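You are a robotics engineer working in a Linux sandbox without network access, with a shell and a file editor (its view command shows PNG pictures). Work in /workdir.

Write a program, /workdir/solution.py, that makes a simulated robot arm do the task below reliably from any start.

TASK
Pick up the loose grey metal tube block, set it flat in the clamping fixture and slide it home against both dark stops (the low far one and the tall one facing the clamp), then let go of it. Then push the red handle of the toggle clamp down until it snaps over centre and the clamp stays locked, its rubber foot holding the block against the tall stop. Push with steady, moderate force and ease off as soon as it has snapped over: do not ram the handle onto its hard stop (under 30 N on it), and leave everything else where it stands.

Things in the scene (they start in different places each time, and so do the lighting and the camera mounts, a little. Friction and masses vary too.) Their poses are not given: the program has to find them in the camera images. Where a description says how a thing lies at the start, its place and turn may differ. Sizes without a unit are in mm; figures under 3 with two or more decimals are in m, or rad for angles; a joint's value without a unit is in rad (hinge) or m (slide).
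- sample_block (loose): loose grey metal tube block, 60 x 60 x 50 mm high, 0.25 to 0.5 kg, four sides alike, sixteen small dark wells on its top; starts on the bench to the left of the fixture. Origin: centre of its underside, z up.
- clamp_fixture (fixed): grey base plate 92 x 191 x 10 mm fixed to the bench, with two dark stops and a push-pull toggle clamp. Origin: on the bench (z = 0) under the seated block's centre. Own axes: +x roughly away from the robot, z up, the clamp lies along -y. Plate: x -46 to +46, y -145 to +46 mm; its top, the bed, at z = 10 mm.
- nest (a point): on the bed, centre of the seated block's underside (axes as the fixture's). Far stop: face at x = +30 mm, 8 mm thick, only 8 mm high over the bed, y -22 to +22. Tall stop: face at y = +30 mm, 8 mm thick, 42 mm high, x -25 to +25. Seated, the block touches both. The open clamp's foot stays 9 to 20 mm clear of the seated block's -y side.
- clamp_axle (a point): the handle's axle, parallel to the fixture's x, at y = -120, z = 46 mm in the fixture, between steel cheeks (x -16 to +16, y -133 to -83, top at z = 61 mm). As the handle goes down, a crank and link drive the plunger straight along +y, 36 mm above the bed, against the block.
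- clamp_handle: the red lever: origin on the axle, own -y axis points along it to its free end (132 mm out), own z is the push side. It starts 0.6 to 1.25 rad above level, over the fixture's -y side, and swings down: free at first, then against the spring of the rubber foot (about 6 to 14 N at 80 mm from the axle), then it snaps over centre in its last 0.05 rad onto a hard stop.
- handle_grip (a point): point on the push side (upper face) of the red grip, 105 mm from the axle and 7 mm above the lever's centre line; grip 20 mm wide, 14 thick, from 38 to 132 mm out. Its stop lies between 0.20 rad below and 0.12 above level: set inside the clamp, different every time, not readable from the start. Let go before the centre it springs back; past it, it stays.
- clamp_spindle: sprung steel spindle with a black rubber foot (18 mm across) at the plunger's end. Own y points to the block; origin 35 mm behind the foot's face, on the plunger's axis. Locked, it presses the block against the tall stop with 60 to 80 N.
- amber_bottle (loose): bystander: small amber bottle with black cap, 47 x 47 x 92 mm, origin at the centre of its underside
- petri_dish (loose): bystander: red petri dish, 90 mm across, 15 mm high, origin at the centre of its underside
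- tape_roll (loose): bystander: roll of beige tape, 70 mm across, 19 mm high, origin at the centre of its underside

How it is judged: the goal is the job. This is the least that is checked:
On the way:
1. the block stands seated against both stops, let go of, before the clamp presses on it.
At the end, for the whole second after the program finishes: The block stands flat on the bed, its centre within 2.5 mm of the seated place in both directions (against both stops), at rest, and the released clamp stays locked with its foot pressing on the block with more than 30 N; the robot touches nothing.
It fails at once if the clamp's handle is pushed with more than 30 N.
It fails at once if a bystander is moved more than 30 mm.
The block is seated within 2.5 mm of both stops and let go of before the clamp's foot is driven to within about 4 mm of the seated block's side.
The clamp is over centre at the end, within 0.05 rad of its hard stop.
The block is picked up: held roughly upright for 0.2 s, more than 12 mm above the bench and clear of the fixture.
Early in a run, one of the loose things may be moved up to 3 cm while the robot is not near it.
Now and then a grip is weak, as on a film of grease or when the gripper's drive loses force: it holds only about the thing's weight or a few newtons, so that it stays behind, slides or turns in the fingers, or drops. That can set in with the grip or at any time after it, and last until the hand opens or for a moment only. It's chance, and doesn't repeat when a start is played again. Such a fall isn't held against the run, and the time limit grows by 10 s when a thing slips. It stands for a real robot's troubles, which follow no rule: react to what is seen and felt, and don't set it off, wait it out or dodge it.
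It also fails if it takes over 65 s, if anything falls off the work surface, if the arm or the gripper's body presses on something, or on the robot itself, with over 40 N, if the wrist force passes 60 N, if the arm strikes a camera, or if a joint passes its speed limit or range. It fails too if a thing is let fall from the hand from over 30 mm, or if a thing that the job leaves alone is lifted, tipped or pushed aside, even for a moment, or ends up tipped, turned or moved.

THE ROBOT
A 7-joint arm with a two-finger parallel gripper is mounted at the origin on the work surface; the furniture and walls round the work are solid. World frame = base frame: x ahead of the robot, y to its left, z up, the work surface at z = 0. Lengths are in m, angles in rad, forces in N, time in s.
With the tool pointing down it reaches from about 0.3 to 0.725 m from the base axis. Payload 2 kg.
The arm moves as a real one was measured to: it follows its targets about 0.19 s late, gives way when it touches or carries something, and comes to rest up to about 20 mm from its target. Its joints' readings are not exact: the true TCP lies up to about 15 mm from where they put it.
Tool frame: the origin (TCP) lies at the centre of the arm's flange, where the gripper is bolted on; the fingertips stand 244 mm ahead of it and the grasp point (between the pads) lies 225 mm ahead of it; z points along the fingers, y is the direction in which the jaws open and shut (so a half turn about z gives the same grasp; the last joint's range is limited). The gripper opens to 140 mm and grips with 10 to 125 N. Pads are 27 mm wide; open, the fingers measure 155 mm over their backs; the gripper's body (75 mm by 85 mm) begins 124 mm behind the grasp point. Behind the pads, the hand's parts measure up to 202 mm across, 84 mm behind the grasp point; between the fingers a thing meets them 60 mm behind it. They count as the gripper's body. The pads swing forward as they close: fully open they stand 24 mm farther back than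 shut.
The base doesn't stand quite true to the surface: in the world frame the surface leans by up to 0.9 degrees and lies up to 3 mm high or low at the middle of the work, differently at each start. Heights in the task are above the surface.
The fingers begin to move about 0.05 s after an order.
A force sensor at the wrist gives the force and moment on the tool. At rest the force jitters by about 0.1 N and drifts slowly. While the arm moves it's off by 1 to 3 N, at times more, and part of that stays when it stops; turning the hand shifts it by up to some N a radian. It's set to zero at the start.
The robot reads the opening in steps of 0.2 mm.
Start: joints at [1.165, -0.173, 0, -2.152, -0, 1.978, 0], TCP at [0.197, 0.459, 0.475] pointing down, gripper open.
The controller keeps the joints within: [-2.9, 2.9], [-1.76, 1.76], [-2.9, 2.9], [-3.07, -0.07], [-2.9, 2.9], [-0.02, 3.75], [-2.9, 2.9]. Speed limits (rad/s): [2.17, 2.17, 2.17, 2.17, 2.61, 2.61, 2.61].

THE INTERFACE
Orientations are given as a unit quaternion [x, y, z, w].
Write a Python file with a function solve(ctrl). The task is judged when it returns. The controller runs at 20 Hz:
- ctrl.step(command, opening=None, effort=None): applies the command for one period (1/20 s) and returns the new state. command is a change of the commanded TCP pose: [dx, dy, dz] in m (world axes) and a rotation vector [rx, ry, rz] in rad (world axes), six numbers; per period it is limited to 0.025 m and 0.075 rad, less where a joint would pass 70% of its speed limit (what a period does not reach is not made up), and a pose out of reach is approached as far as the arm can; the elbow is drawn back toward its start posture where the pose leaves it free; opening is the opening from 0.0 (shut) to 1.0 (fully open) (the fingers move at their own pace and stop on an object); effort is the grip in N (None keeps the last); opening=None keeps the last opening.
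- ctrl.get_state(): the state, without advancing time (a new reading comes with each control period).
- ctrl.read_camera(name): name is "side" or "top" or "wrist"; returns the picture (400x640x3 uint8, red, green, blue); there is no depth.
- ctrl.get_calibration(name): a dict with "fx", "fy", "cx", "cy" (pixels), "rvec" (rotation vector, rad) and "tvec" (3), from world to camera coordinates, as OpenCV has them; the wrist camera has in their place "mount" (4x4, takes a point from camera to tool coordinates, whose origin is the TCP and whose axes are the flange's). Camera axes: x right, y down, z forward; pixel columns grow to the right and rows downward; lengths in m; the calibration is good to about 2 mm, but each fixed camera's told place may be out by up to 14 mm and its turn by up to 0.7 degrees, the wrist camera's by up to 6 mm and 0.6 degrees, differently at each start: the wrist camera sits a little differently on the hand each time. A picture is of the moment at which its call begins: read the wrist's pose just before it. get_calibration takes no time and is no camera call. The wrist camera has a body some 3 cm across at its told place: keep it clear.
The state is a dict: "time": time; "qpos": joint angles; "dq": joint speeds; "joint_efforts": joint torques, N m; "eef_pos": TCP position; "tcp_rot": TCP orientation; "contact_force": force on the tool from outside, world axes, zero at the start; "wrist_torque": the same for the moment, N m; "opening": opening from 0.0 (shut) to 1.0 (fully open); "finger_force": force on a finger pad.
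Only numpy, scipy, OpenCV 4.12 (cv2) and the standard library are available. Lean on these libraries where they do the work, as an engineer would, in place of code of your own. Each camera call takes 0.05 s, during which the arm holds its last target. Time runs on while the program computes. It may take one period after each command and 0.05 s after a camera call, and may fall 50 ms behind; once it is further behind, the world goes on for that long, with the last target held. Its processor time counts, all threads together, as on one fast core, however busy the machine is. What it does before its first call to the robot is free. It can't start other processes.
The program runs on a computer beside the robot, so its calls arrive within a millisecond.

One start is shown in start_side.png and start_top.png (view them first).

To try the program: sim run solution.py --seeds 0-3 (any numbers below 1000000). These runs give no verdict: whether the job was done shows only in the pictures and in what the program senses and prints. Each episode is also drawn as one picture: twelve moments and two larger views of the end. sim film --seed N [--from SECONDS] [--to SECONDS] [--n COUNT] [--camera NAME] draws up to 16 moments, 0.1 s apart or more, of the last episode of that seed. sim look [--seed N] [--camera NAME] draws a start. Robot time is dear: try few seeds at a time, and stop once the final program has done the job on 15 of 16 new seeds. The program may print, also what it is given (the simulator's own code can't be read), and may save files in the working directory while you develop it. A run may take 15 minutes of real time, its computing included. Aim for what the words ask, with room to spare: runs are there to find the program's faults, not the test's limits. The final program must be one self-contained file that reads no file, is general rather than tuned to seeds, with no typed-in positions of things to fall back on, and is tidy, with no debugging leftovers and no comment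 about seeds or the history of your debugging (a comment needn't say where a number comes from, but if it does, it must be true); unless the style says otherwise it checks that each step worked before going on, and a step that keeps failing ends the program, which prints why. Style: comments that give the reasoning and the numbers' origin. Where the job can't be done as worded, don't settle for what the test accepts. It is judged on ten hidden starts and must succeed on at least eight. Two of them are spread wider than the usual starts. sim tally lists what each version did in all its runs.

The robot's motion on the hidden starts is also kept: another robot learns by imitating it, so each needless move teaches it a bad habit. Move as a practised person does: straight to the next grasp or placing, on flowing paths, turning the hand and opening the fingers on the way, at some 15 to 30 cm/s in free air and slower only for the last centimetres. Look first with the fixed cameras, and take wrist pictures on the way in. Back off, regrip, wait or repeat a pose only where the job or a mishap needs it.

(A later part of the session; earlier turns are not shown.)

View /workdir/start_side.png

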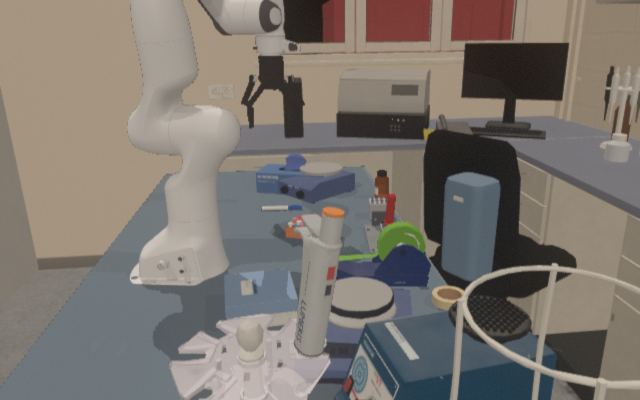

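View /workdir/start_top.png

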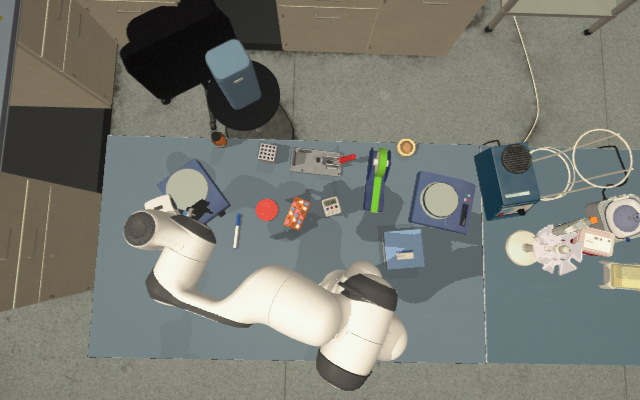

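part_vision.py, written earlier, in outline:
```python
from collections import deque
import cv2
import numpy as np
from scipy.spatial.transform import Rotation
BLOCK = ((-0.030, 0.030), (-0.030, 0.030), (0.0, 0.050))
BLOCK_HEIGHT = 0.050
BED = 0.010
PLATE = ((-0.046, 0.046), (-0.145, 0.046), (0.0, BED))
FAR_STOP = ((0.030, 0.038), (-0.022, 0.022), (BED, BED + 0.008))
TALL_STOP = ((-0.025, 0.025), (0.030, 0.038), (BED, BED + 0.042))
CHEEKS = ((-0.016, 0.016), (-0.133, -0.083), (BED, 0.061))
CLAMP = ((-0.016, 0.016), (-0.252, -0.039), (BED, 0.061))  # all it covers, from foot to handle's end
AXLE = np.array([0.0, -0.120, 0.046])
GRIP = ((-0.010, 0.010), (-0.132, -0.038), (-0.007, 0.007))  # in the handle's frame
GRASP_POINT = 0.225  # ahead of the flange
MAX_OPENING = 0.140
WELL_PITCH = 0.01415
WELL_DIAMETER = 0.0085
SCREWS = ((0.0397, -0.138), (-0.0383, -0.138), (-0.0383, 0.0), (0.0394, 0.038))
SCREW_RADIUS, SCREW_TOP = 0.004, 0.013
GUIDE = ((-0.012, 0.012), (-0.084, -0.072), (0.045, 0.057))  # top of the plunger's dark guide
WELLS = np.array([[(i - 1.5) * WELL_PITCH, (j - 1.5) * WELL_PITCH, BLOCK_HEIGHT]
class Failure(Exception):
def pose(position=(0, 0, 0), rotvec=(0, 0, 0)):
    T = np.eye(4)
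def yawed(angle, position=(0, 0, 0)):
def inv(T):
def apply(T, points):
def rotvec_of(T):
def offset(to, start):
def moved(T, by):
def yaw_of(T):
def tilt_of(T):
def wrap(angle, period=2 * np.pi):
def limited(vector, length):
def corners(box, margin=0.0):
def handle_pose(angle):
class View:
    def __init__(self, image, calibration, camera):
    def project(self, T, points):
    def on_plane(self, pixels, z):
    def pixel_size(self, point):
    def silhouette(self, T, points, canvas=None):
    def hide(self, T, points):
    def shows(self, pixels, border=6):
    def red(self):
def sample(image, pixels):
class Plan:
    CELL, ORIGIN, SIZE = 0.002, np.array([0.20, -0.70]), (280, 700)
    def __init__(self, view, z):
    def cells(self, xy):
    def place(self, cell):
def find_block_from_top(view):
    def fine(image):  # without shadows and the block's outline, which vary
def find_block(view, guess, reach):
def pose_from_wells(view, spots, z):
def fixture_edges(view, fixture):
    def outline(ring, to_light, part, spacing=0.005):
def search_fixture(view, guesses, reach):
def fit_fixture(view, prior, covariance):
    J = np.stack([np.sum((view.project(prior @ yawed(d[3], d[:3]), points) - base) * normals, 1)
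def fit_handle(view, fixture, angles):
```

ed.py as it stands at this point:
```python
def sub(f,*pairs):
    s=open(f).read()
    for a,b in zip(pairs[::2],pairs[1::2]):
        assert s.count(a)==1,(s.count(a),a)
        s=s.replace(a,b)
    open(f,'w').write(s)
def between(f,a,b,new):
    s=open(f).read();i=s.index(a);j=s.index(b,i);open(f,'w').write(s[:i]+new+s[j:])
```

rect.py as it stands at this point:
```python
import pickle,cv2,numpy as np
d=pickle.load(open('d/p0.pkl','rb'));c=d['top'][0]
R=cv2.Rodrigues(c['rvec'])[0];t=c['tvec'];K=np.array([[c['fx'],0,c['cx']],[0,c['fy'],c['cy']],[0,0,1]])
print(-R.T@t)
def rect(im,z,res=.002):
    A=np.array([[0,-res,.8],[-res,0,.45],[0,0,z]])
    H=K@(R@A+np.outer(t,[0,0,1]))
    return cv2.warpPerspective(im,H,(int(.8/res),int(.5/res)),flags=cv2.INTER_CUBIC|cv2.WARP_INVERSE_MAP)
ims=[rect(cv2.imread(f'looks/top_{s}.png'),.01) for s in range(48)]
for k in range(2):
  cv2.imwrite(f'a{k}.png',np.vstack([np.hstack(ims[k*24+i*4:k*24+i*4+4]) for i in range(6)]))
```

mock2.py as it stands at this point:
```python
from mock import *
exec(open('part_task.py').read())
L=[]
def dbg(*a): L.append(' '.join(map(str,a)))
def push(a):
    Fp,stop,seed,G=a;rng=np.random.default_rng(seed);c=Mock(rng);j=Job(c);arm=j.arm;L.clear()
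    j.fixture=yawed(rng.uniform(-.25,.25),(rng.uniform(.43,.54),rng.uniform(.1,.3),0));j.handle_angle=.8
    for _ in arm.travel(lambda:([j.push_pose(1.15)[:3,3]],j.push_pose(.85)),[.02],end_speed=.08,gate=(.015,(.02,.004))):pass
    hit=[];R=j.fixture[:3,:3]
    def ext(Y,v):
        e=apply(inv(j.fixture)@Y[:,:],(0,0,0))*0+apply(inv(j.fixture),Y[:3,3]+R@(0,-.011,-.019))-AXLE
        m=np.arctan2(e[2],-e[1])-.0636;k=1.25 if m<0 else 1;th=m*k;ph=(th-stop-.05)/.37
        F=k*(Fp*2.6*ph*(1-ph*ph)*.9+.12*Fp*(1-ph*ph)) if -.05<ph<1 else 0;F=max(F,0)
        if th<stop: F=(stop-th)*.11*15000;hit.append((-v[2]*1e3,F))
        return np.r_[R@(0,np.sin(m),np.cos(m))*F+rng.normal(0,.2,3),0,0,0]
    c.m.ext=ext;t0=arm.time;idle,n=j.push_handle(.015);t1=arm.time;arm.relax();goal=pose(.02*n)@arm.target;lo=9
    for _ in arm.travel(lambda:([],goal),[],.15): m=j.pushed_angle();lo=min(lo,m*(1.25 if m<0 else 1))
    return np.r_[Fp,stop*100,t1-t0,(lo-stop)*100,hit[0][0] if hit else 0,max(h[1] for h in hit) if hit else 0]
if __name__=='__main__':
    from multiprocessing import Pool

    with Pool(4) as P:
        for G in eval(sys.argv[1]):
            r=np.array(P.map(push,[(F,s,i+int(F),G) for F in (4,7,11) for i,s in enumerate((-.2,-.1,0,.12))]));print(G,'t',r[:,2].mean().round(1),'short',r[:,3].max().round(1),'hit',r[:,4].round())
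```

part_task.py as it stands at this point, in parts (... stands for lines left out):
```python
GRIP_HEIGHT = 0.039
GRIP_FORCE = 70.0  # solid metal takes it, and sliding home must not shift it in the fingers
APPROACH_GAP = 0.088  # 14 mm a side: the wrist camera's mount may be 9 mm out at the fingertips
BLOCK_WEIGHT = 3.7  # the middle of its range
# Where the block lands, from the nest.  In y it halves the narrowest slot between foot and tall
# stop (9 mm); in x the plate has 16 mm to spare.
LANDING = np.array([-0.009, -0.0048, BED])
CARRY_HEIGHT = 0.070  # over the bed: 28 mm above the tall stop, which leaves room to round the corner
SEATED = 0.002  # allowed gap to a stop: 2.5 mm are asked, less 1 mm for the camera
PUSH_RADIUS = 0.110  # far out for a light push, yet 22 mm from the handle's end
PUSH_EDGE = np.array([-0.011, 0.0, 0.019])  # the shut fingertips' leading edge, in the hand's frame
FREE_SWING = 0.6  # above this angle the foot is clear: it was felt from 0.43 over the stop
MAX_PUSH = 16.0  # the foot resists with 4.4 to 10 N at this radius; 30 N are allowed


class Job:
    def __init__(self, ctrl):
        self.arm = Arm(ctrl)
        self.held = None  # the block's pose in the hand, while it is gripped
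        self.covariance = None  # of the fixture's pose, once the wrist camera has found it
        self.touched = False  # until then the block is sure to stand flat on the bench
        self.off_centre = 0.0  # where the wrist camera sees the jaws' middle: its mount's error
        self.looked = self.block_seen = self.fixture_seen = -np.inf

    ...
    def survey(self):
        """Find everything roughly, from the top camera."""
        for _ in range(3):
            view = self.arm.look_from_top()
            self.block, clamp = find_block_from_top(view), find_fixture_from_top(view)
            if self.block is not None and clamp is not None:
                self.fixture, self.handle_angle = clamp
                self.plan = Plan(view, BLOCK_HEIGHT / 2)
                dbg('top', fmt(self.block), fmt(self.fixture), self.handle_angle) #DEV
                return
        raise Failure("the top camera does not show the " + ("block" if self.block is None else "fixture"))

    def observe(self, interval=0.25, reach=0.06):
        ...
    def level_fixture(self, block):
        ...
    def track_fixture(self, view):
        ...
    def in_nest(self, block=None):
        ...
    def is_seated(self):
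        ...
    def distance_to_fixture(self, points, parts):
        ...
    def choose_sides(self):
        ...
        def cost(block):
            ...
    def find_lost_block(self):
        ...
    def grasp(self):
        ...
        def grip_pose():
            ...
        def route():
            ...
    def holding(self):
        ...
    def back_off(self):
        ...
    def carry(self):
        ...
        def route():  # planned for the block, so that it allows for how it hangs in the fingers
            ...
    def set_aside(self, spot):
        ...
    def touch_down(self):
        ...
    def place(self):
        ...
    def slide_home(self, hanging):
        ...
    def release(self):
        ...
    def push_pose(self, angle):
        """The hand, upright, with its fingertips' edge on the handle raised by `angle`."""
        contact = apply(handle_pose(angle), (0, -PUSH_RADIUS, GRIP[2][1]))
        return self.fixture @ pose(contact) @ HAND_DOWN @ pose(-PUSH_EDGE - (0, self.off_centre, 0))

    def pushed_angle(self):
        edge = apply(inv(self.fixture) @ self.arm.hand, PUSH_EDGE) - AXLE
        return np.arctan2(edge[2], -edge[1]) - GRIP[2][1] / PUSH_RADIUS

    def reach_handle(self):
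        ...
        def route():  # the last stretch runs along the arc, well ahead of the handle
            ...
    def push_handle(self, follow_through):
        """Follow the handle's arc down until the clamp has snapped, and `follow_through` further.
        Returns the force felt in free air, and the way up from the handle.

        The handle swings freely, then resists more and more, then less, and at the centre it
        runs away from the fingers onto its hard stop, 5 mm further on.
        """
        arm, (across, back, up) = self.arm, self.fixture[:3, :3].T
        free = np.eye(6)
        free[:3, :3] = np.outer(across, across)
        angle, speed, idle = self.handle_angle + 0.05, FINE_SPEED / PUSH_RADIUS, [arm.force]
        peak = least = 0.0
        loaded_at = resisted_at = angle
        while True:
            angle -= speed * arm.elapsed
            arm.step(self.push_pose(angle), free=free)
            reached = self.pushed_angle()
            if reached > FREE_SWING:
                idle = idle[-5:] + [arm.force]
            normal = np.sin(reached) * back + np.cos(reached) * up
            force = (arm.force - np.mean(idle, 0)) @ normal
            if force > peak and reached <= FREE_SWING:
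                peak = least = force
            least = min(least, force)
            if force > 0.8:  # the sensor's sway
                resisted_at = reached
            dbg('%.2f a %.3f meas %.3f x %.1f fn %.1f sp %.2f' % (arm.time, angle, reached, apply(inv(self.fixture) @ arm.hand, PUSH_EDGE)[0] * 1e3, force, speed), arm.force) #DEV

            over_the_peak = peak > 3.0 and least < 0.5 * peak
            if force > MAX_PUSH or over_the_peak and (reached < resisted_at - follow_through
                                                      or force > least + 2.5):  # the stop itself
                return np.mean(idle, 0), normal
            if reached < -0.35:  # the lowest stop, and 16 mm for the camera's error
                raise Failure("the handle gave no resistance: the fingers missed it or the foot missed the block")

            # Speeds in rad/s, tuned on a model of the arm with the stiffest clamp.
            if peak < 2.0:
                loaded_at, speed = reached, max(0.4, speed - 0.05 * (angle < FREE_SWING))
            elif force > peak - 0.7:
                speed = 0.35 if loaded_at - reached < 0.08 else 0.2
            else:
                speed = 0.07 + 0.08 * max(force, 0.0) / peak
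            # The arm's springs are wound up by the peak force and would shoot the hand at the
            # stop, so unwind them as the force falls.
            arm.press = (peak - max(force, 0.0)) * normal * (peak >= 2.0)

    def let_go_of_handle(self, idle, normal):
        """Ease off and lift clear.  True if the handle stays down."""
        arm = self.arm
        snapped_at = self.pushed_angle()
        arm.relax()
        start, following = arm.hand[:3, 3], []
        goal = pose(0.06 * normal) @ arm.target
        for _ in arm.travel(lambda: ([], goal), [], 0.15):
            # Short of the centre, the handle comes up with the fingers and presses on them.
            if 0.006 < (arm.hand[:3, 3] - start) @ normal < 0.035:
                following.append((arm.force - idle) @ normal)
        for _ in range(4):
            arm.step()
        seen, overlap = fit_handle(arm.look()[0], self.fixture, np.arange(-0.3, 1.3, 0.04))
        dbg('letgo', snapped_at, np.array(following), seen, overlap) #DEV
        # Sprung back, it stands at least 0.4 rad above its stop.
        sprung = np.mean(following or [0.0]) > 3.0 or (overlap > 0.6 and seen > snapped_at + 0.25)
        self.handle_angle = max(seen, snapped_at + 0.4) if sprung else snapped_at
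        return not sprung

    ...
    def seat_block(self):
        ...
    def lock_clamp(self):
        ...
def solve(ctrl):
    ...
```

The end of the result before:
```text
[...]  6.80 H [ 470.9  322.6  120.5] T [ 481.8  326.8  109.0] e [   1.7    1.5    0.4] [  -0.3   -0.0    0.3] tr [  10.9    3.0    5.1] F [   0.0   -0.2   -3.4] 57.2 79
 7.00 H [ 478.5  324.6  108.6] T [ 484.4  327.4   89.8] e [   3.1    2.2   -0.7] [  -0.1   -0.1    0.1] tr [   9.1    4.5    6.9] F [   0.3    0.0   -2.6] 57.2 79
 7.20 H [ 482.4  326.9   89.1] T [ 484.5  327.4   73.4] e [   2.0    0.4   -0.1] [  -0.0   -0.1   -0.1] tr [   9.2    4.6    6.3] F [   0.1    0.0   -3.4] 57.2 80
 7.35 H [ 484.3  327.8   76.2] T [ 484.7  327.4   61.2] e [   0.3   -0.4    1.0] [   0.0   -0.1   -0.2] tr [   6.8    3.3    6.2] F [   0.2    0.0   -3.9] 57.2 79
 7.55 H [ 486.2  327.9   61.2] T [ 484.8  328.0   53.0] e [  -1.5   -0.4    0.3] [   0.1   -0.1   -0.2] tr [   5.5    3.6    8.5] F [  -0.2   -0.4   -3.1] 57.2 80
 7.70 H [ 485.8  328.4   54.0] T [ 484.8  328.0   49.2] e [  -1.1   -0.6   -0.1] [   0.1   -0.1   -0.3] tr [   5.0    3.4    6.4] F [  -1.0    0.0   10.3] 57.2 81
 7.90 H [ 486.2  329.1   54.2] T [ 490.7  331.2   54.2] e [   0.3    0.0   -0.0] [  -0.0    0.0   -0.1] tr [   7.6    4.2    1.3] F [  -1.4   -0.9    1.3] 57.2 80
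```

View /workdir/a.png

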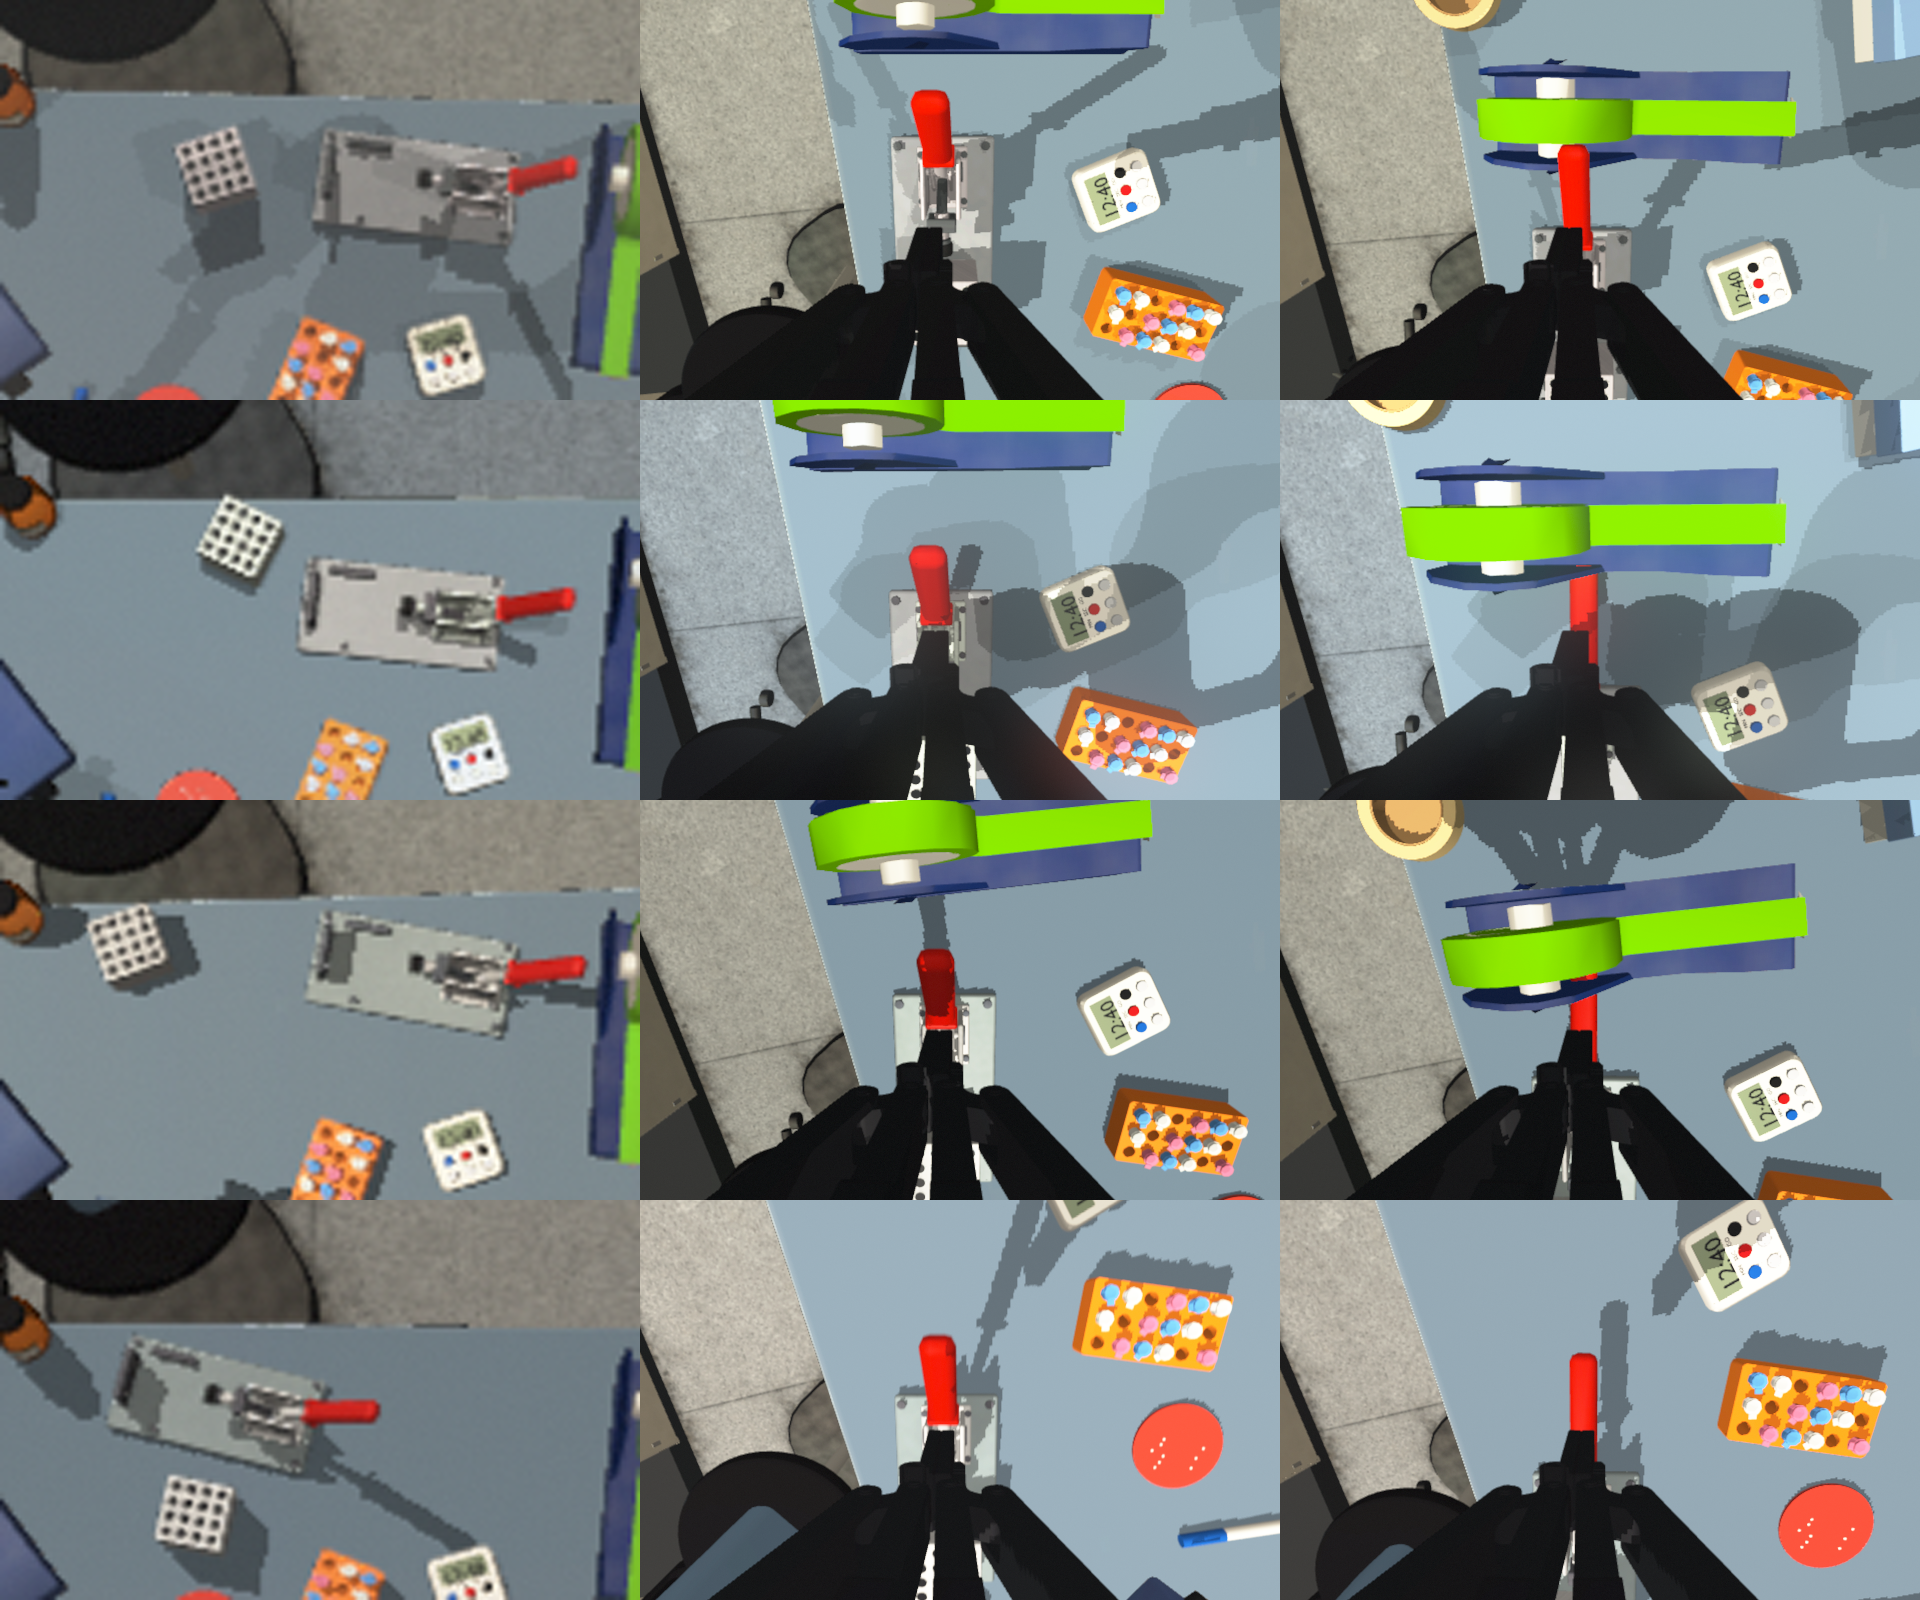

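```bash
cd /workdir; cat > t6.py <<'E'
from part_vision import *
import pickle,glob
np.set_printoptions(precision=1,suppress=True,linewidth=200)
c=pickle.load(open('d/p0.pkl','rb'))['top'][0]
out=[];D=[]
for s in range(48):
    v=View(cv2.imread(f'looks/top_{s}.png')[...,::-1].copy(),c,inv(pose(c['tvec'],c['rvec'])))
    f,a=find_fixture_from_top(v)
    X,Y=np.meshgrid(np.arange(.08,-.08,-.002),np.arange(-.13,-.33,-.002),indexing='ij')
    px=v.project(f,np.c_[X.ravel(),Y.ravel(),np.full(X.size,.02)]).reshape(*X.shape,2)
    im=sample(v.image,px);col=np.log(im.astype(np.float32)+10);hue=col-col.mean(2,keepdims=True)
    bench=np.median(hue[50:,10:35],(0,1));d=np.linalg.norm(hue-bench,axis=2)
    m=(d>.22)&(cv2.dilate(((hue-bench)[...,0]>.12).astype(np.uint8),np.ones((3,3)))==0)
    m[:,:12]=0;m[:28]=0;m[53:]=0
    y=Y[m].max() if m.any() else -.33;D.append(y*1e3)
    o=im.copy();o[m]=o[m]//2+(120,120,0);o=cv2.resize(o,None,fx=2.4,fy=2.4);cv2.putText(o,'%d %d'%(s,y*1e3),(3,15),0,.5,(255,255,255));out.append(o)
print(np.sort(D))
cv2.imwrite('a.png',np.vstack([np.hstack(out[i*8:i*8+8]) for i in range(6)])[...,::-1])
log,ims,cal=pickle.load(open(glob.glob('d/run_5_*.pkl')[0],'rb'))
S={round(l['s']['time'],2):l['s'] for l in log}
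for t in (9.3,9.5,9.65,9.75):
    R=Rotation.from_quat(S[t]['tcp_rot']).as_matrix();print(t,(S[t]['contact_force']-S[9.0]['contact_force'])@R,np.round((S[t]['wrist_torque']-S[9.0]['wrist_torque'])@R*1e3))
E
python3 t6.py
```

View /workdir/a.png

```text
[-330. -330. -330. -330. -330. -330. -330. -330. -330. -330. -326. -326. -324. -320. -320. -316. -312. -310. -310. -308. -300. -294. -294. -294. -290. -288. -288. -286. -286. -280. -274. -270. -268.
 -268. -266. -262. -256. -250. -250. -244. -242. -234. -226. -224. -224. -220. -220. -192.]
9.3 [ 1.9 -1.1 -3.4] [389. 713.  31.]
9.5 [ 2.5 -3.3 -9.7] [1087.  836.   43.]
9.65 [  3.9  -4.5 -13. ] [1452. 1440.   32.]
9.75 [  5.3  -4.7 -15.4] [1565. 1912.   30.]
```

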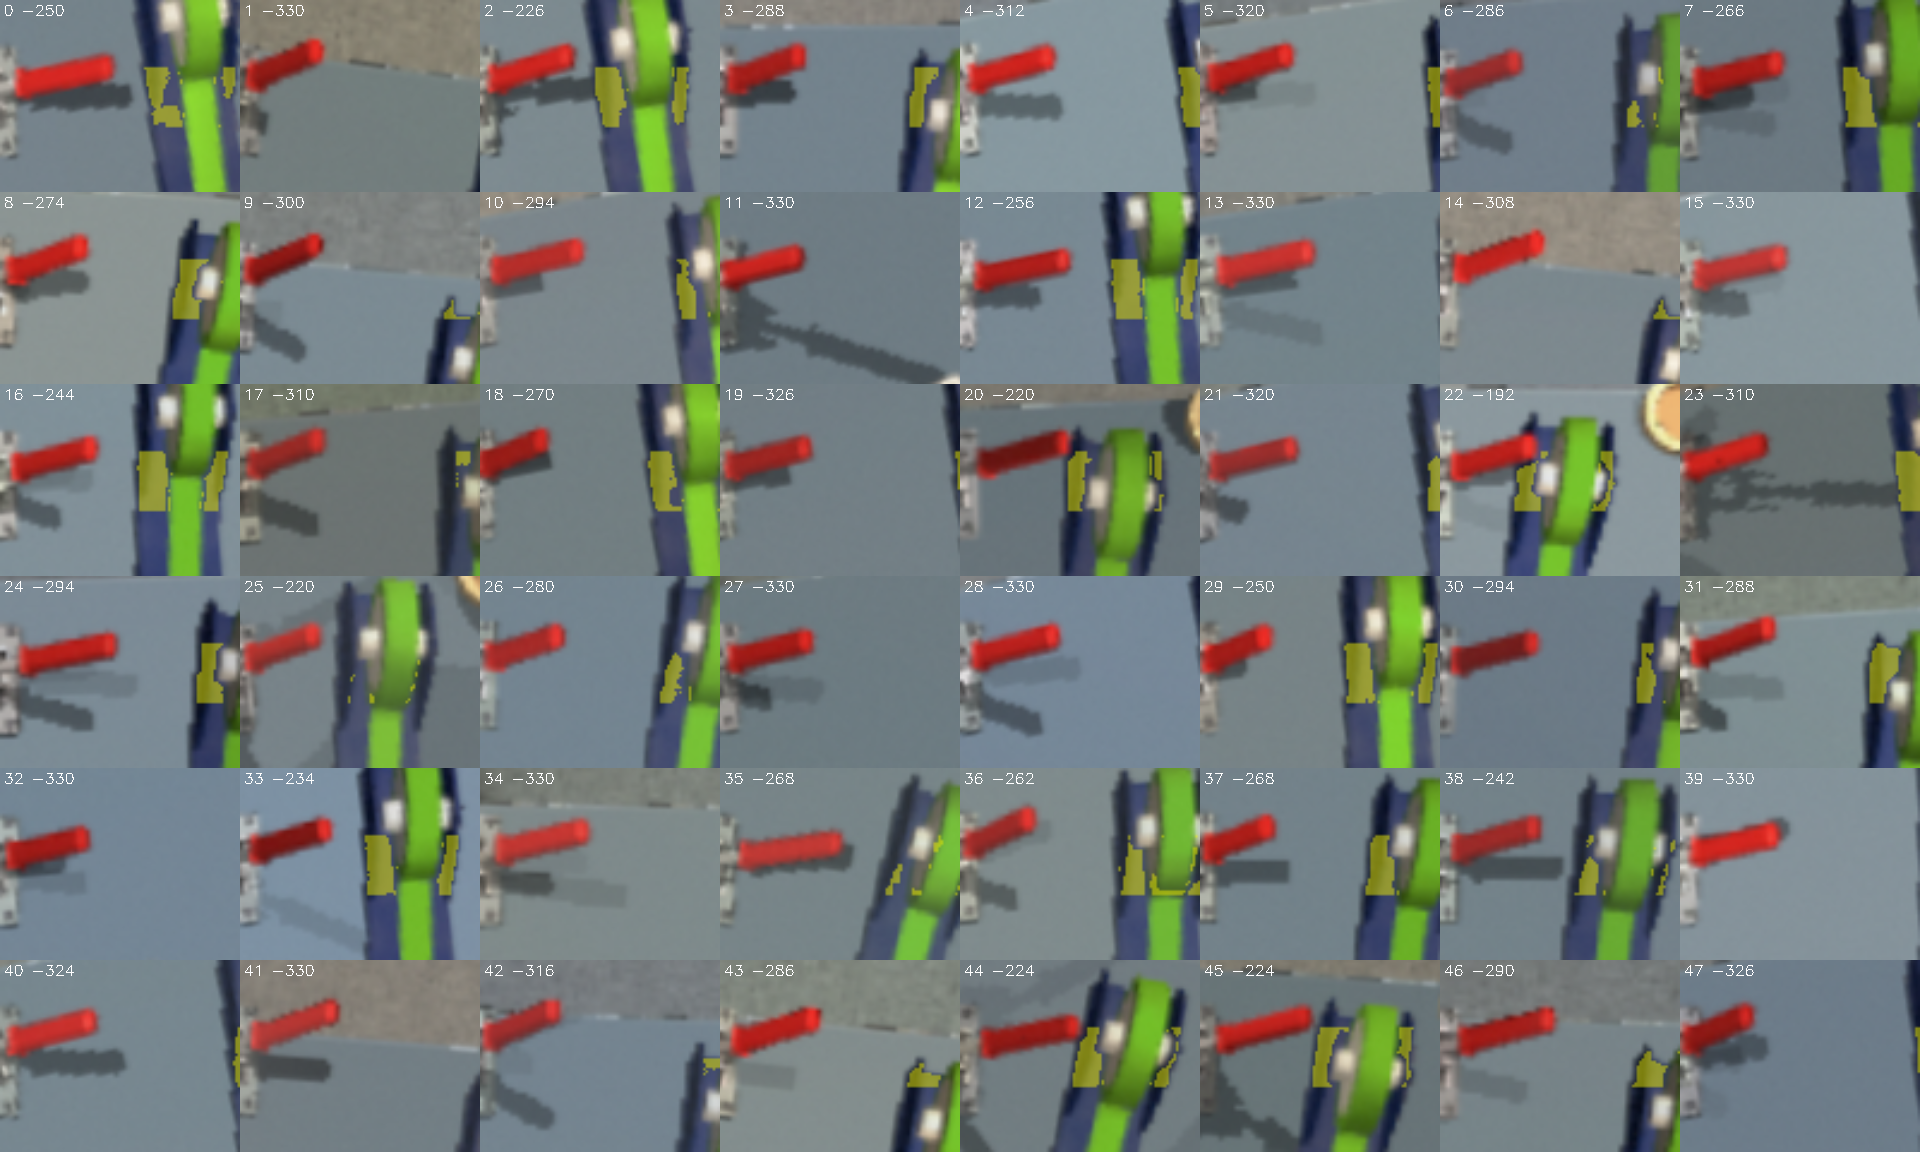

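```bash
cd /workdir; cat >> part_vision.py <<'E'


def room_for_handle(view, fixture):
    """How far from the axle the bench is bare along the handle's sweep, up to 0.16 m.

    The lab gear beside the fixture is bluer or greener than the bench.  Handle and floor are
    redder, and shadows keep the bench's hue.
    """
    across, out = np.meshgrid(np.arange(-0.024, 0.025, 0.002), np.arange(0.04, 0.16, 0.002))
    strip = np.stack([across, AXLE[1] - out, np.full_like(out, 0.02)], -1)
    beside = strip[:20] + (-0.075, 0.08, 0)  # bare bench along the plate, on the robot's side

    def hue(points):
        colour = np.log(sample(view.image, view.project(fixture, points)).astype(np.float32) + 10)
        return colour[..., 1:] - colour[..., :1]

    gear = (hue(strip) - np.median(hue(beside), (0, 1))).max(2) > 0.2
    room_for_handle.m = gear #DEV
    taken = gear.sum(1) >= 4
    return out[taken.argmax(), 0] if taken.any() else 0.16
E
cat > t7.py <<'E'
from part_vision import *
import pickle,glob
c=pickle.load(open('d/p0.pkl','rb'))['top'][0]
out=[];D=[]
for s in range(48):
    v=View(cv2.imread(f'looks/top_{s}.png')[...,::-1].copy(),c,inv(pose(c['tvec'],c['rvec'])))
    f,a=find_fixture_from_top(v);r=room_for_handle(v,f)
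    X,Y=np.meshgrid(np.arange(.08,-.08,-.002),np.arange(-.13,-.33,-.002),indexing='ij')
    im=sample(v.image,v.project(f,np.c_[X.ravel(),Y.ravel(),np.full(X.size,.02)]).reshape(*X.shape,2))
    m=np.zeros(X.shape,bool);g=room_for_handle.m.T[::-1];m[28:53,15:15+g.shape[1]]=g
    o=im.copy();o[m]=o[m]//2+(120,120,0);o=cv2.resize(o,None,fx=2.4,fy=2.4);cv2.putText(o,'%d %d'%(s,r*1e3),(3,15),0,.5,(255,255,255));out.append(o)
cv2.imwrite('a.png',np.vstack([np.hstack(out[i*8:i*8+8]) for i in range(6)])[...,::-1])
E
python3 t7.py
python3 - <<'E'
from ed import *
sub('part_task.py',
"PUSH_RADIUS = 0.110  # far out for a light push, yet 22 mm from the handle's end\n","",
"                self.plan = Plan(view, BLOCK_HEIGHT / 2)\n","""                self.plan = Plan(view, BLOCK_HEIGHT / 2)
                # Push at the grip point, for the least force; nearer the axle where the fingers
                # would come down on something, but not so near that it takes over 18 N.
                self.radius = np.clip(room_for_handle(view, self.fixture) - 0.012, 0.062, 0.105)
""",
"self.handle_angle) #DEV","self.handle_angle, self.radius) #DEV",
'''        """The hand, upright, with its fingertips' edge on the handle raised by `angle`."""
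        contact = apply(handle_pose(angle), (0, -PUSH_RADIUS, GRIP[2][1]))
        return self.fixture @ pose(contact) @ HAND_DOWN''','''        """The hand with its fingertips' outer edge on the handle raised by `angle`."""
        contact = apply(handle_pose(angle), (0, -self.radius, GRIP[2][1]))
        return self.fixture @ pose(contact, (self.lean, 0, 0)) @ HAND_DOWN''',
"GRIP[2][1] / PUSH_RADIUS","GRIP[2][1] / self.radius",
"        self.off_centre = 0.0 ","        self.lean = 0.0  # of the hand, towards the handle's end\n        self.off_centre = 0.0 ",
"FINE_SPEED / PUSH_RADIUS, [arm","FINE_SPEED, [arm",
"angle -= speed * arm.elapsed\n","angle -= speed * arm.elapsed / self.radius\n",
"            reached = self.pushed_angle()\n","""            reached = self.pushed_angle()
            # Below level the hand leans with the handle, or the fingertips' inner edge would take
            # over, 22 mm nearer the axle.
            self.lean = np.clip(-reached, self.lean, 0.18)
""",
"class Job:","PP = dict(al=1.2, v1=0.038, v2=0.02, v3=0.008, v4=0.008, d=0.08, w=0.7, lead=0.0)\nclass Job:")
between('part_task.py',"            # Speeds in rad/s","    def let_go_of",'''            if peak < 2.0:
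                loaded_at, speed = reached, max(0.044, speed - 0.006 * (angle < FREE_SWING))
            elif force > peak - PP['w']:
                speed = PP['v1'] if loaded_at - reached < PP['d'] else PP['v2']
            else:
                speed = PP['v3'] + PP['v4'] * max(force, 0.0) / peak
            arm.press = PP['al'] * (peak - max(force, 0.0)) * normal * (peak >= 2.0)

''')
sub('mock2.py',"Fp,stop,seed,G=a;","Fp,stop,seed,G,rad=a;PP.update({**PP0,**G});Fp=Fp*.08/rad;","def push(a):","PP0=dict(PP)\ndef push(a):","j.handle_angle=.8","j.handle_angle=.8;j.radius=rad",
"-.0636;k=1.25 if m<0 else 1;","-.007/rad;k=1;","(stop-th)*.11*15000","(stop-th)*rad*15000","m*(1.25 if m<0 else 1)","m",
"apply(inv(j.fixture)@Y[:,:],(0,0,0))*0+apply(inv(j.fixture),Y[:3,3]+R@(0,-.011,-.019))","apply(inv(j.fixture)@Y,PUSH_EDGE)")
s=open('mock2.py').read();s=s[:s.index("            r=np.array(P.map")]+'''          print(G)
          for rad in (.062,.08,.105):
            r=np.array(P.map(push,[(F,s,i+int(F),G,rad) for F in (6,10,14) for i,s in enumerate((-.2,-.1,0,.12))]));print('  ',rad,'t',r[:,2].mean().round(1),'short',r[:,3].max().round(1),'hit',r[:,4].round(),'N',r[:,5].max().round())
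''';open('mock2.py','w').write(s)
sub('part_task.py',"MAX_PUSH = 16.0  # the foot resists with 4.4 to 10 N at this radius; 30 N are allowed","FOOT_MOMENT = 14 * 0.080  # the most that the rubber foot resists with",
"force > MAX_PUSH or","force > FOOT_MOMENT / self.radius + 4 or")
E
python3 mock2.py "[{},dict(al=1.0),dict(al=1.5),dict(al=2),dict(v2=.012),dict(v2=.012,al=1.5,d=.11)]"
```

View /workdir/a.png

```text
{}
   0.062 t 2.2 short 1.2 hit [ 49.   0.  23.  19.  69.  76.  63.  74.  91. 105.  92. 104.] N 47.0
   0.08 t 2.7 short 3.5 hit [ 0.  0.  0.  0.  0.  0.  0.  0. 49. 51. 42.  0.] N 16.0
   0.105 t 3.4 short 4.6 hit [ 0.  0.  0.  0.  0.  0.  0.  0. 29.  0. 14.  0.] N 8.0
{'al': 1.0}
   0.062 t 2.2 short 1.5 hit [ 54.  22.  33.  36.  74.  82.  69.  74.  94. 107.  95. 104.] N 48.0
   0.08 t 2.4 short 3.0 hit [ 0.  0.  0.  0.  0. 25.  0.  0. 61. 64. 57. 37.] N 22.0
   0.105 t 3.3 short 3.5 hit [ 0.  0.  0.  0.  0.  0.  0.  0. 28.  0.  0.  0.] N 8.0
{'al': 1.5}
   0.062 t 2.3 short 2.2 hit [ 41.  19.   0.   7.  60.  67.  50.  65.  84.  99.  88. 100.] N 46.0
   0.08 t 2.8 short 13.6 hit [0. 0. 0. 0. 0. 0. 0. 0. 0. 0. 0. 0.] N 0.0
   0.105 t 3.6 short 4.7 hit [0. 0. 0. 0. 0. 0. 0. 0. 0. 0. 0. 0.] N 0.0
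{'al': 2}
   0.062 t 2.3 short 15.6 hit [ 18.   0.   0.  19.  32.  41.   0.  21.  75.  86.  69. 103.] N 48.0
   0.08 t 3.3 short 17.0 hit [0. 0. 0. 0. 0. 0. 0. 0. 0. 0. 0. 0.] N 0.0
   0.105 t 4.3 short 3.5 hit [0. 0. 0. 0. 0. 0. 0. 0. 0. 0. 0. 0.] N 0.0
{'v2': 0.012}
   0.062 t 2.6 short 2.7 hit [45.  0. 15. 21. 60. 65. 65. 74. 82. 96. 80. 94.] N 42.0
   0.08 t 3.0 short 3.0 hit [ 0.  0.  0.  0.  0.  0.  0.  0. 47. 36. 43. 14.] N 15.0
   0.105 t 3.8 short 3.8 hit [0. 0. 0. 0. 0. 0. 0. 0. 0. 0. 0. 0.] N 0.0
{'v2': 0.012, 'al': 1.5, 'd': 0.11}
   0.062 t 2.4 short 3.3 hit [34.  0.  0.  0. 55. 26. 58. 48. 85. 77. 76. 86.] N 40.0
   0.08 t 3.0 short 12.7 hit [ 0.  0.  0.  0.  0.  0.  2.  0.  0. 25. 27.  0.] N 6.0
   0.105 t 3.8 short 4.7 hit [0. 0. 0. 0. 0. 0. 0. 0. 0. 0. 0. 0.] N 0.0
```

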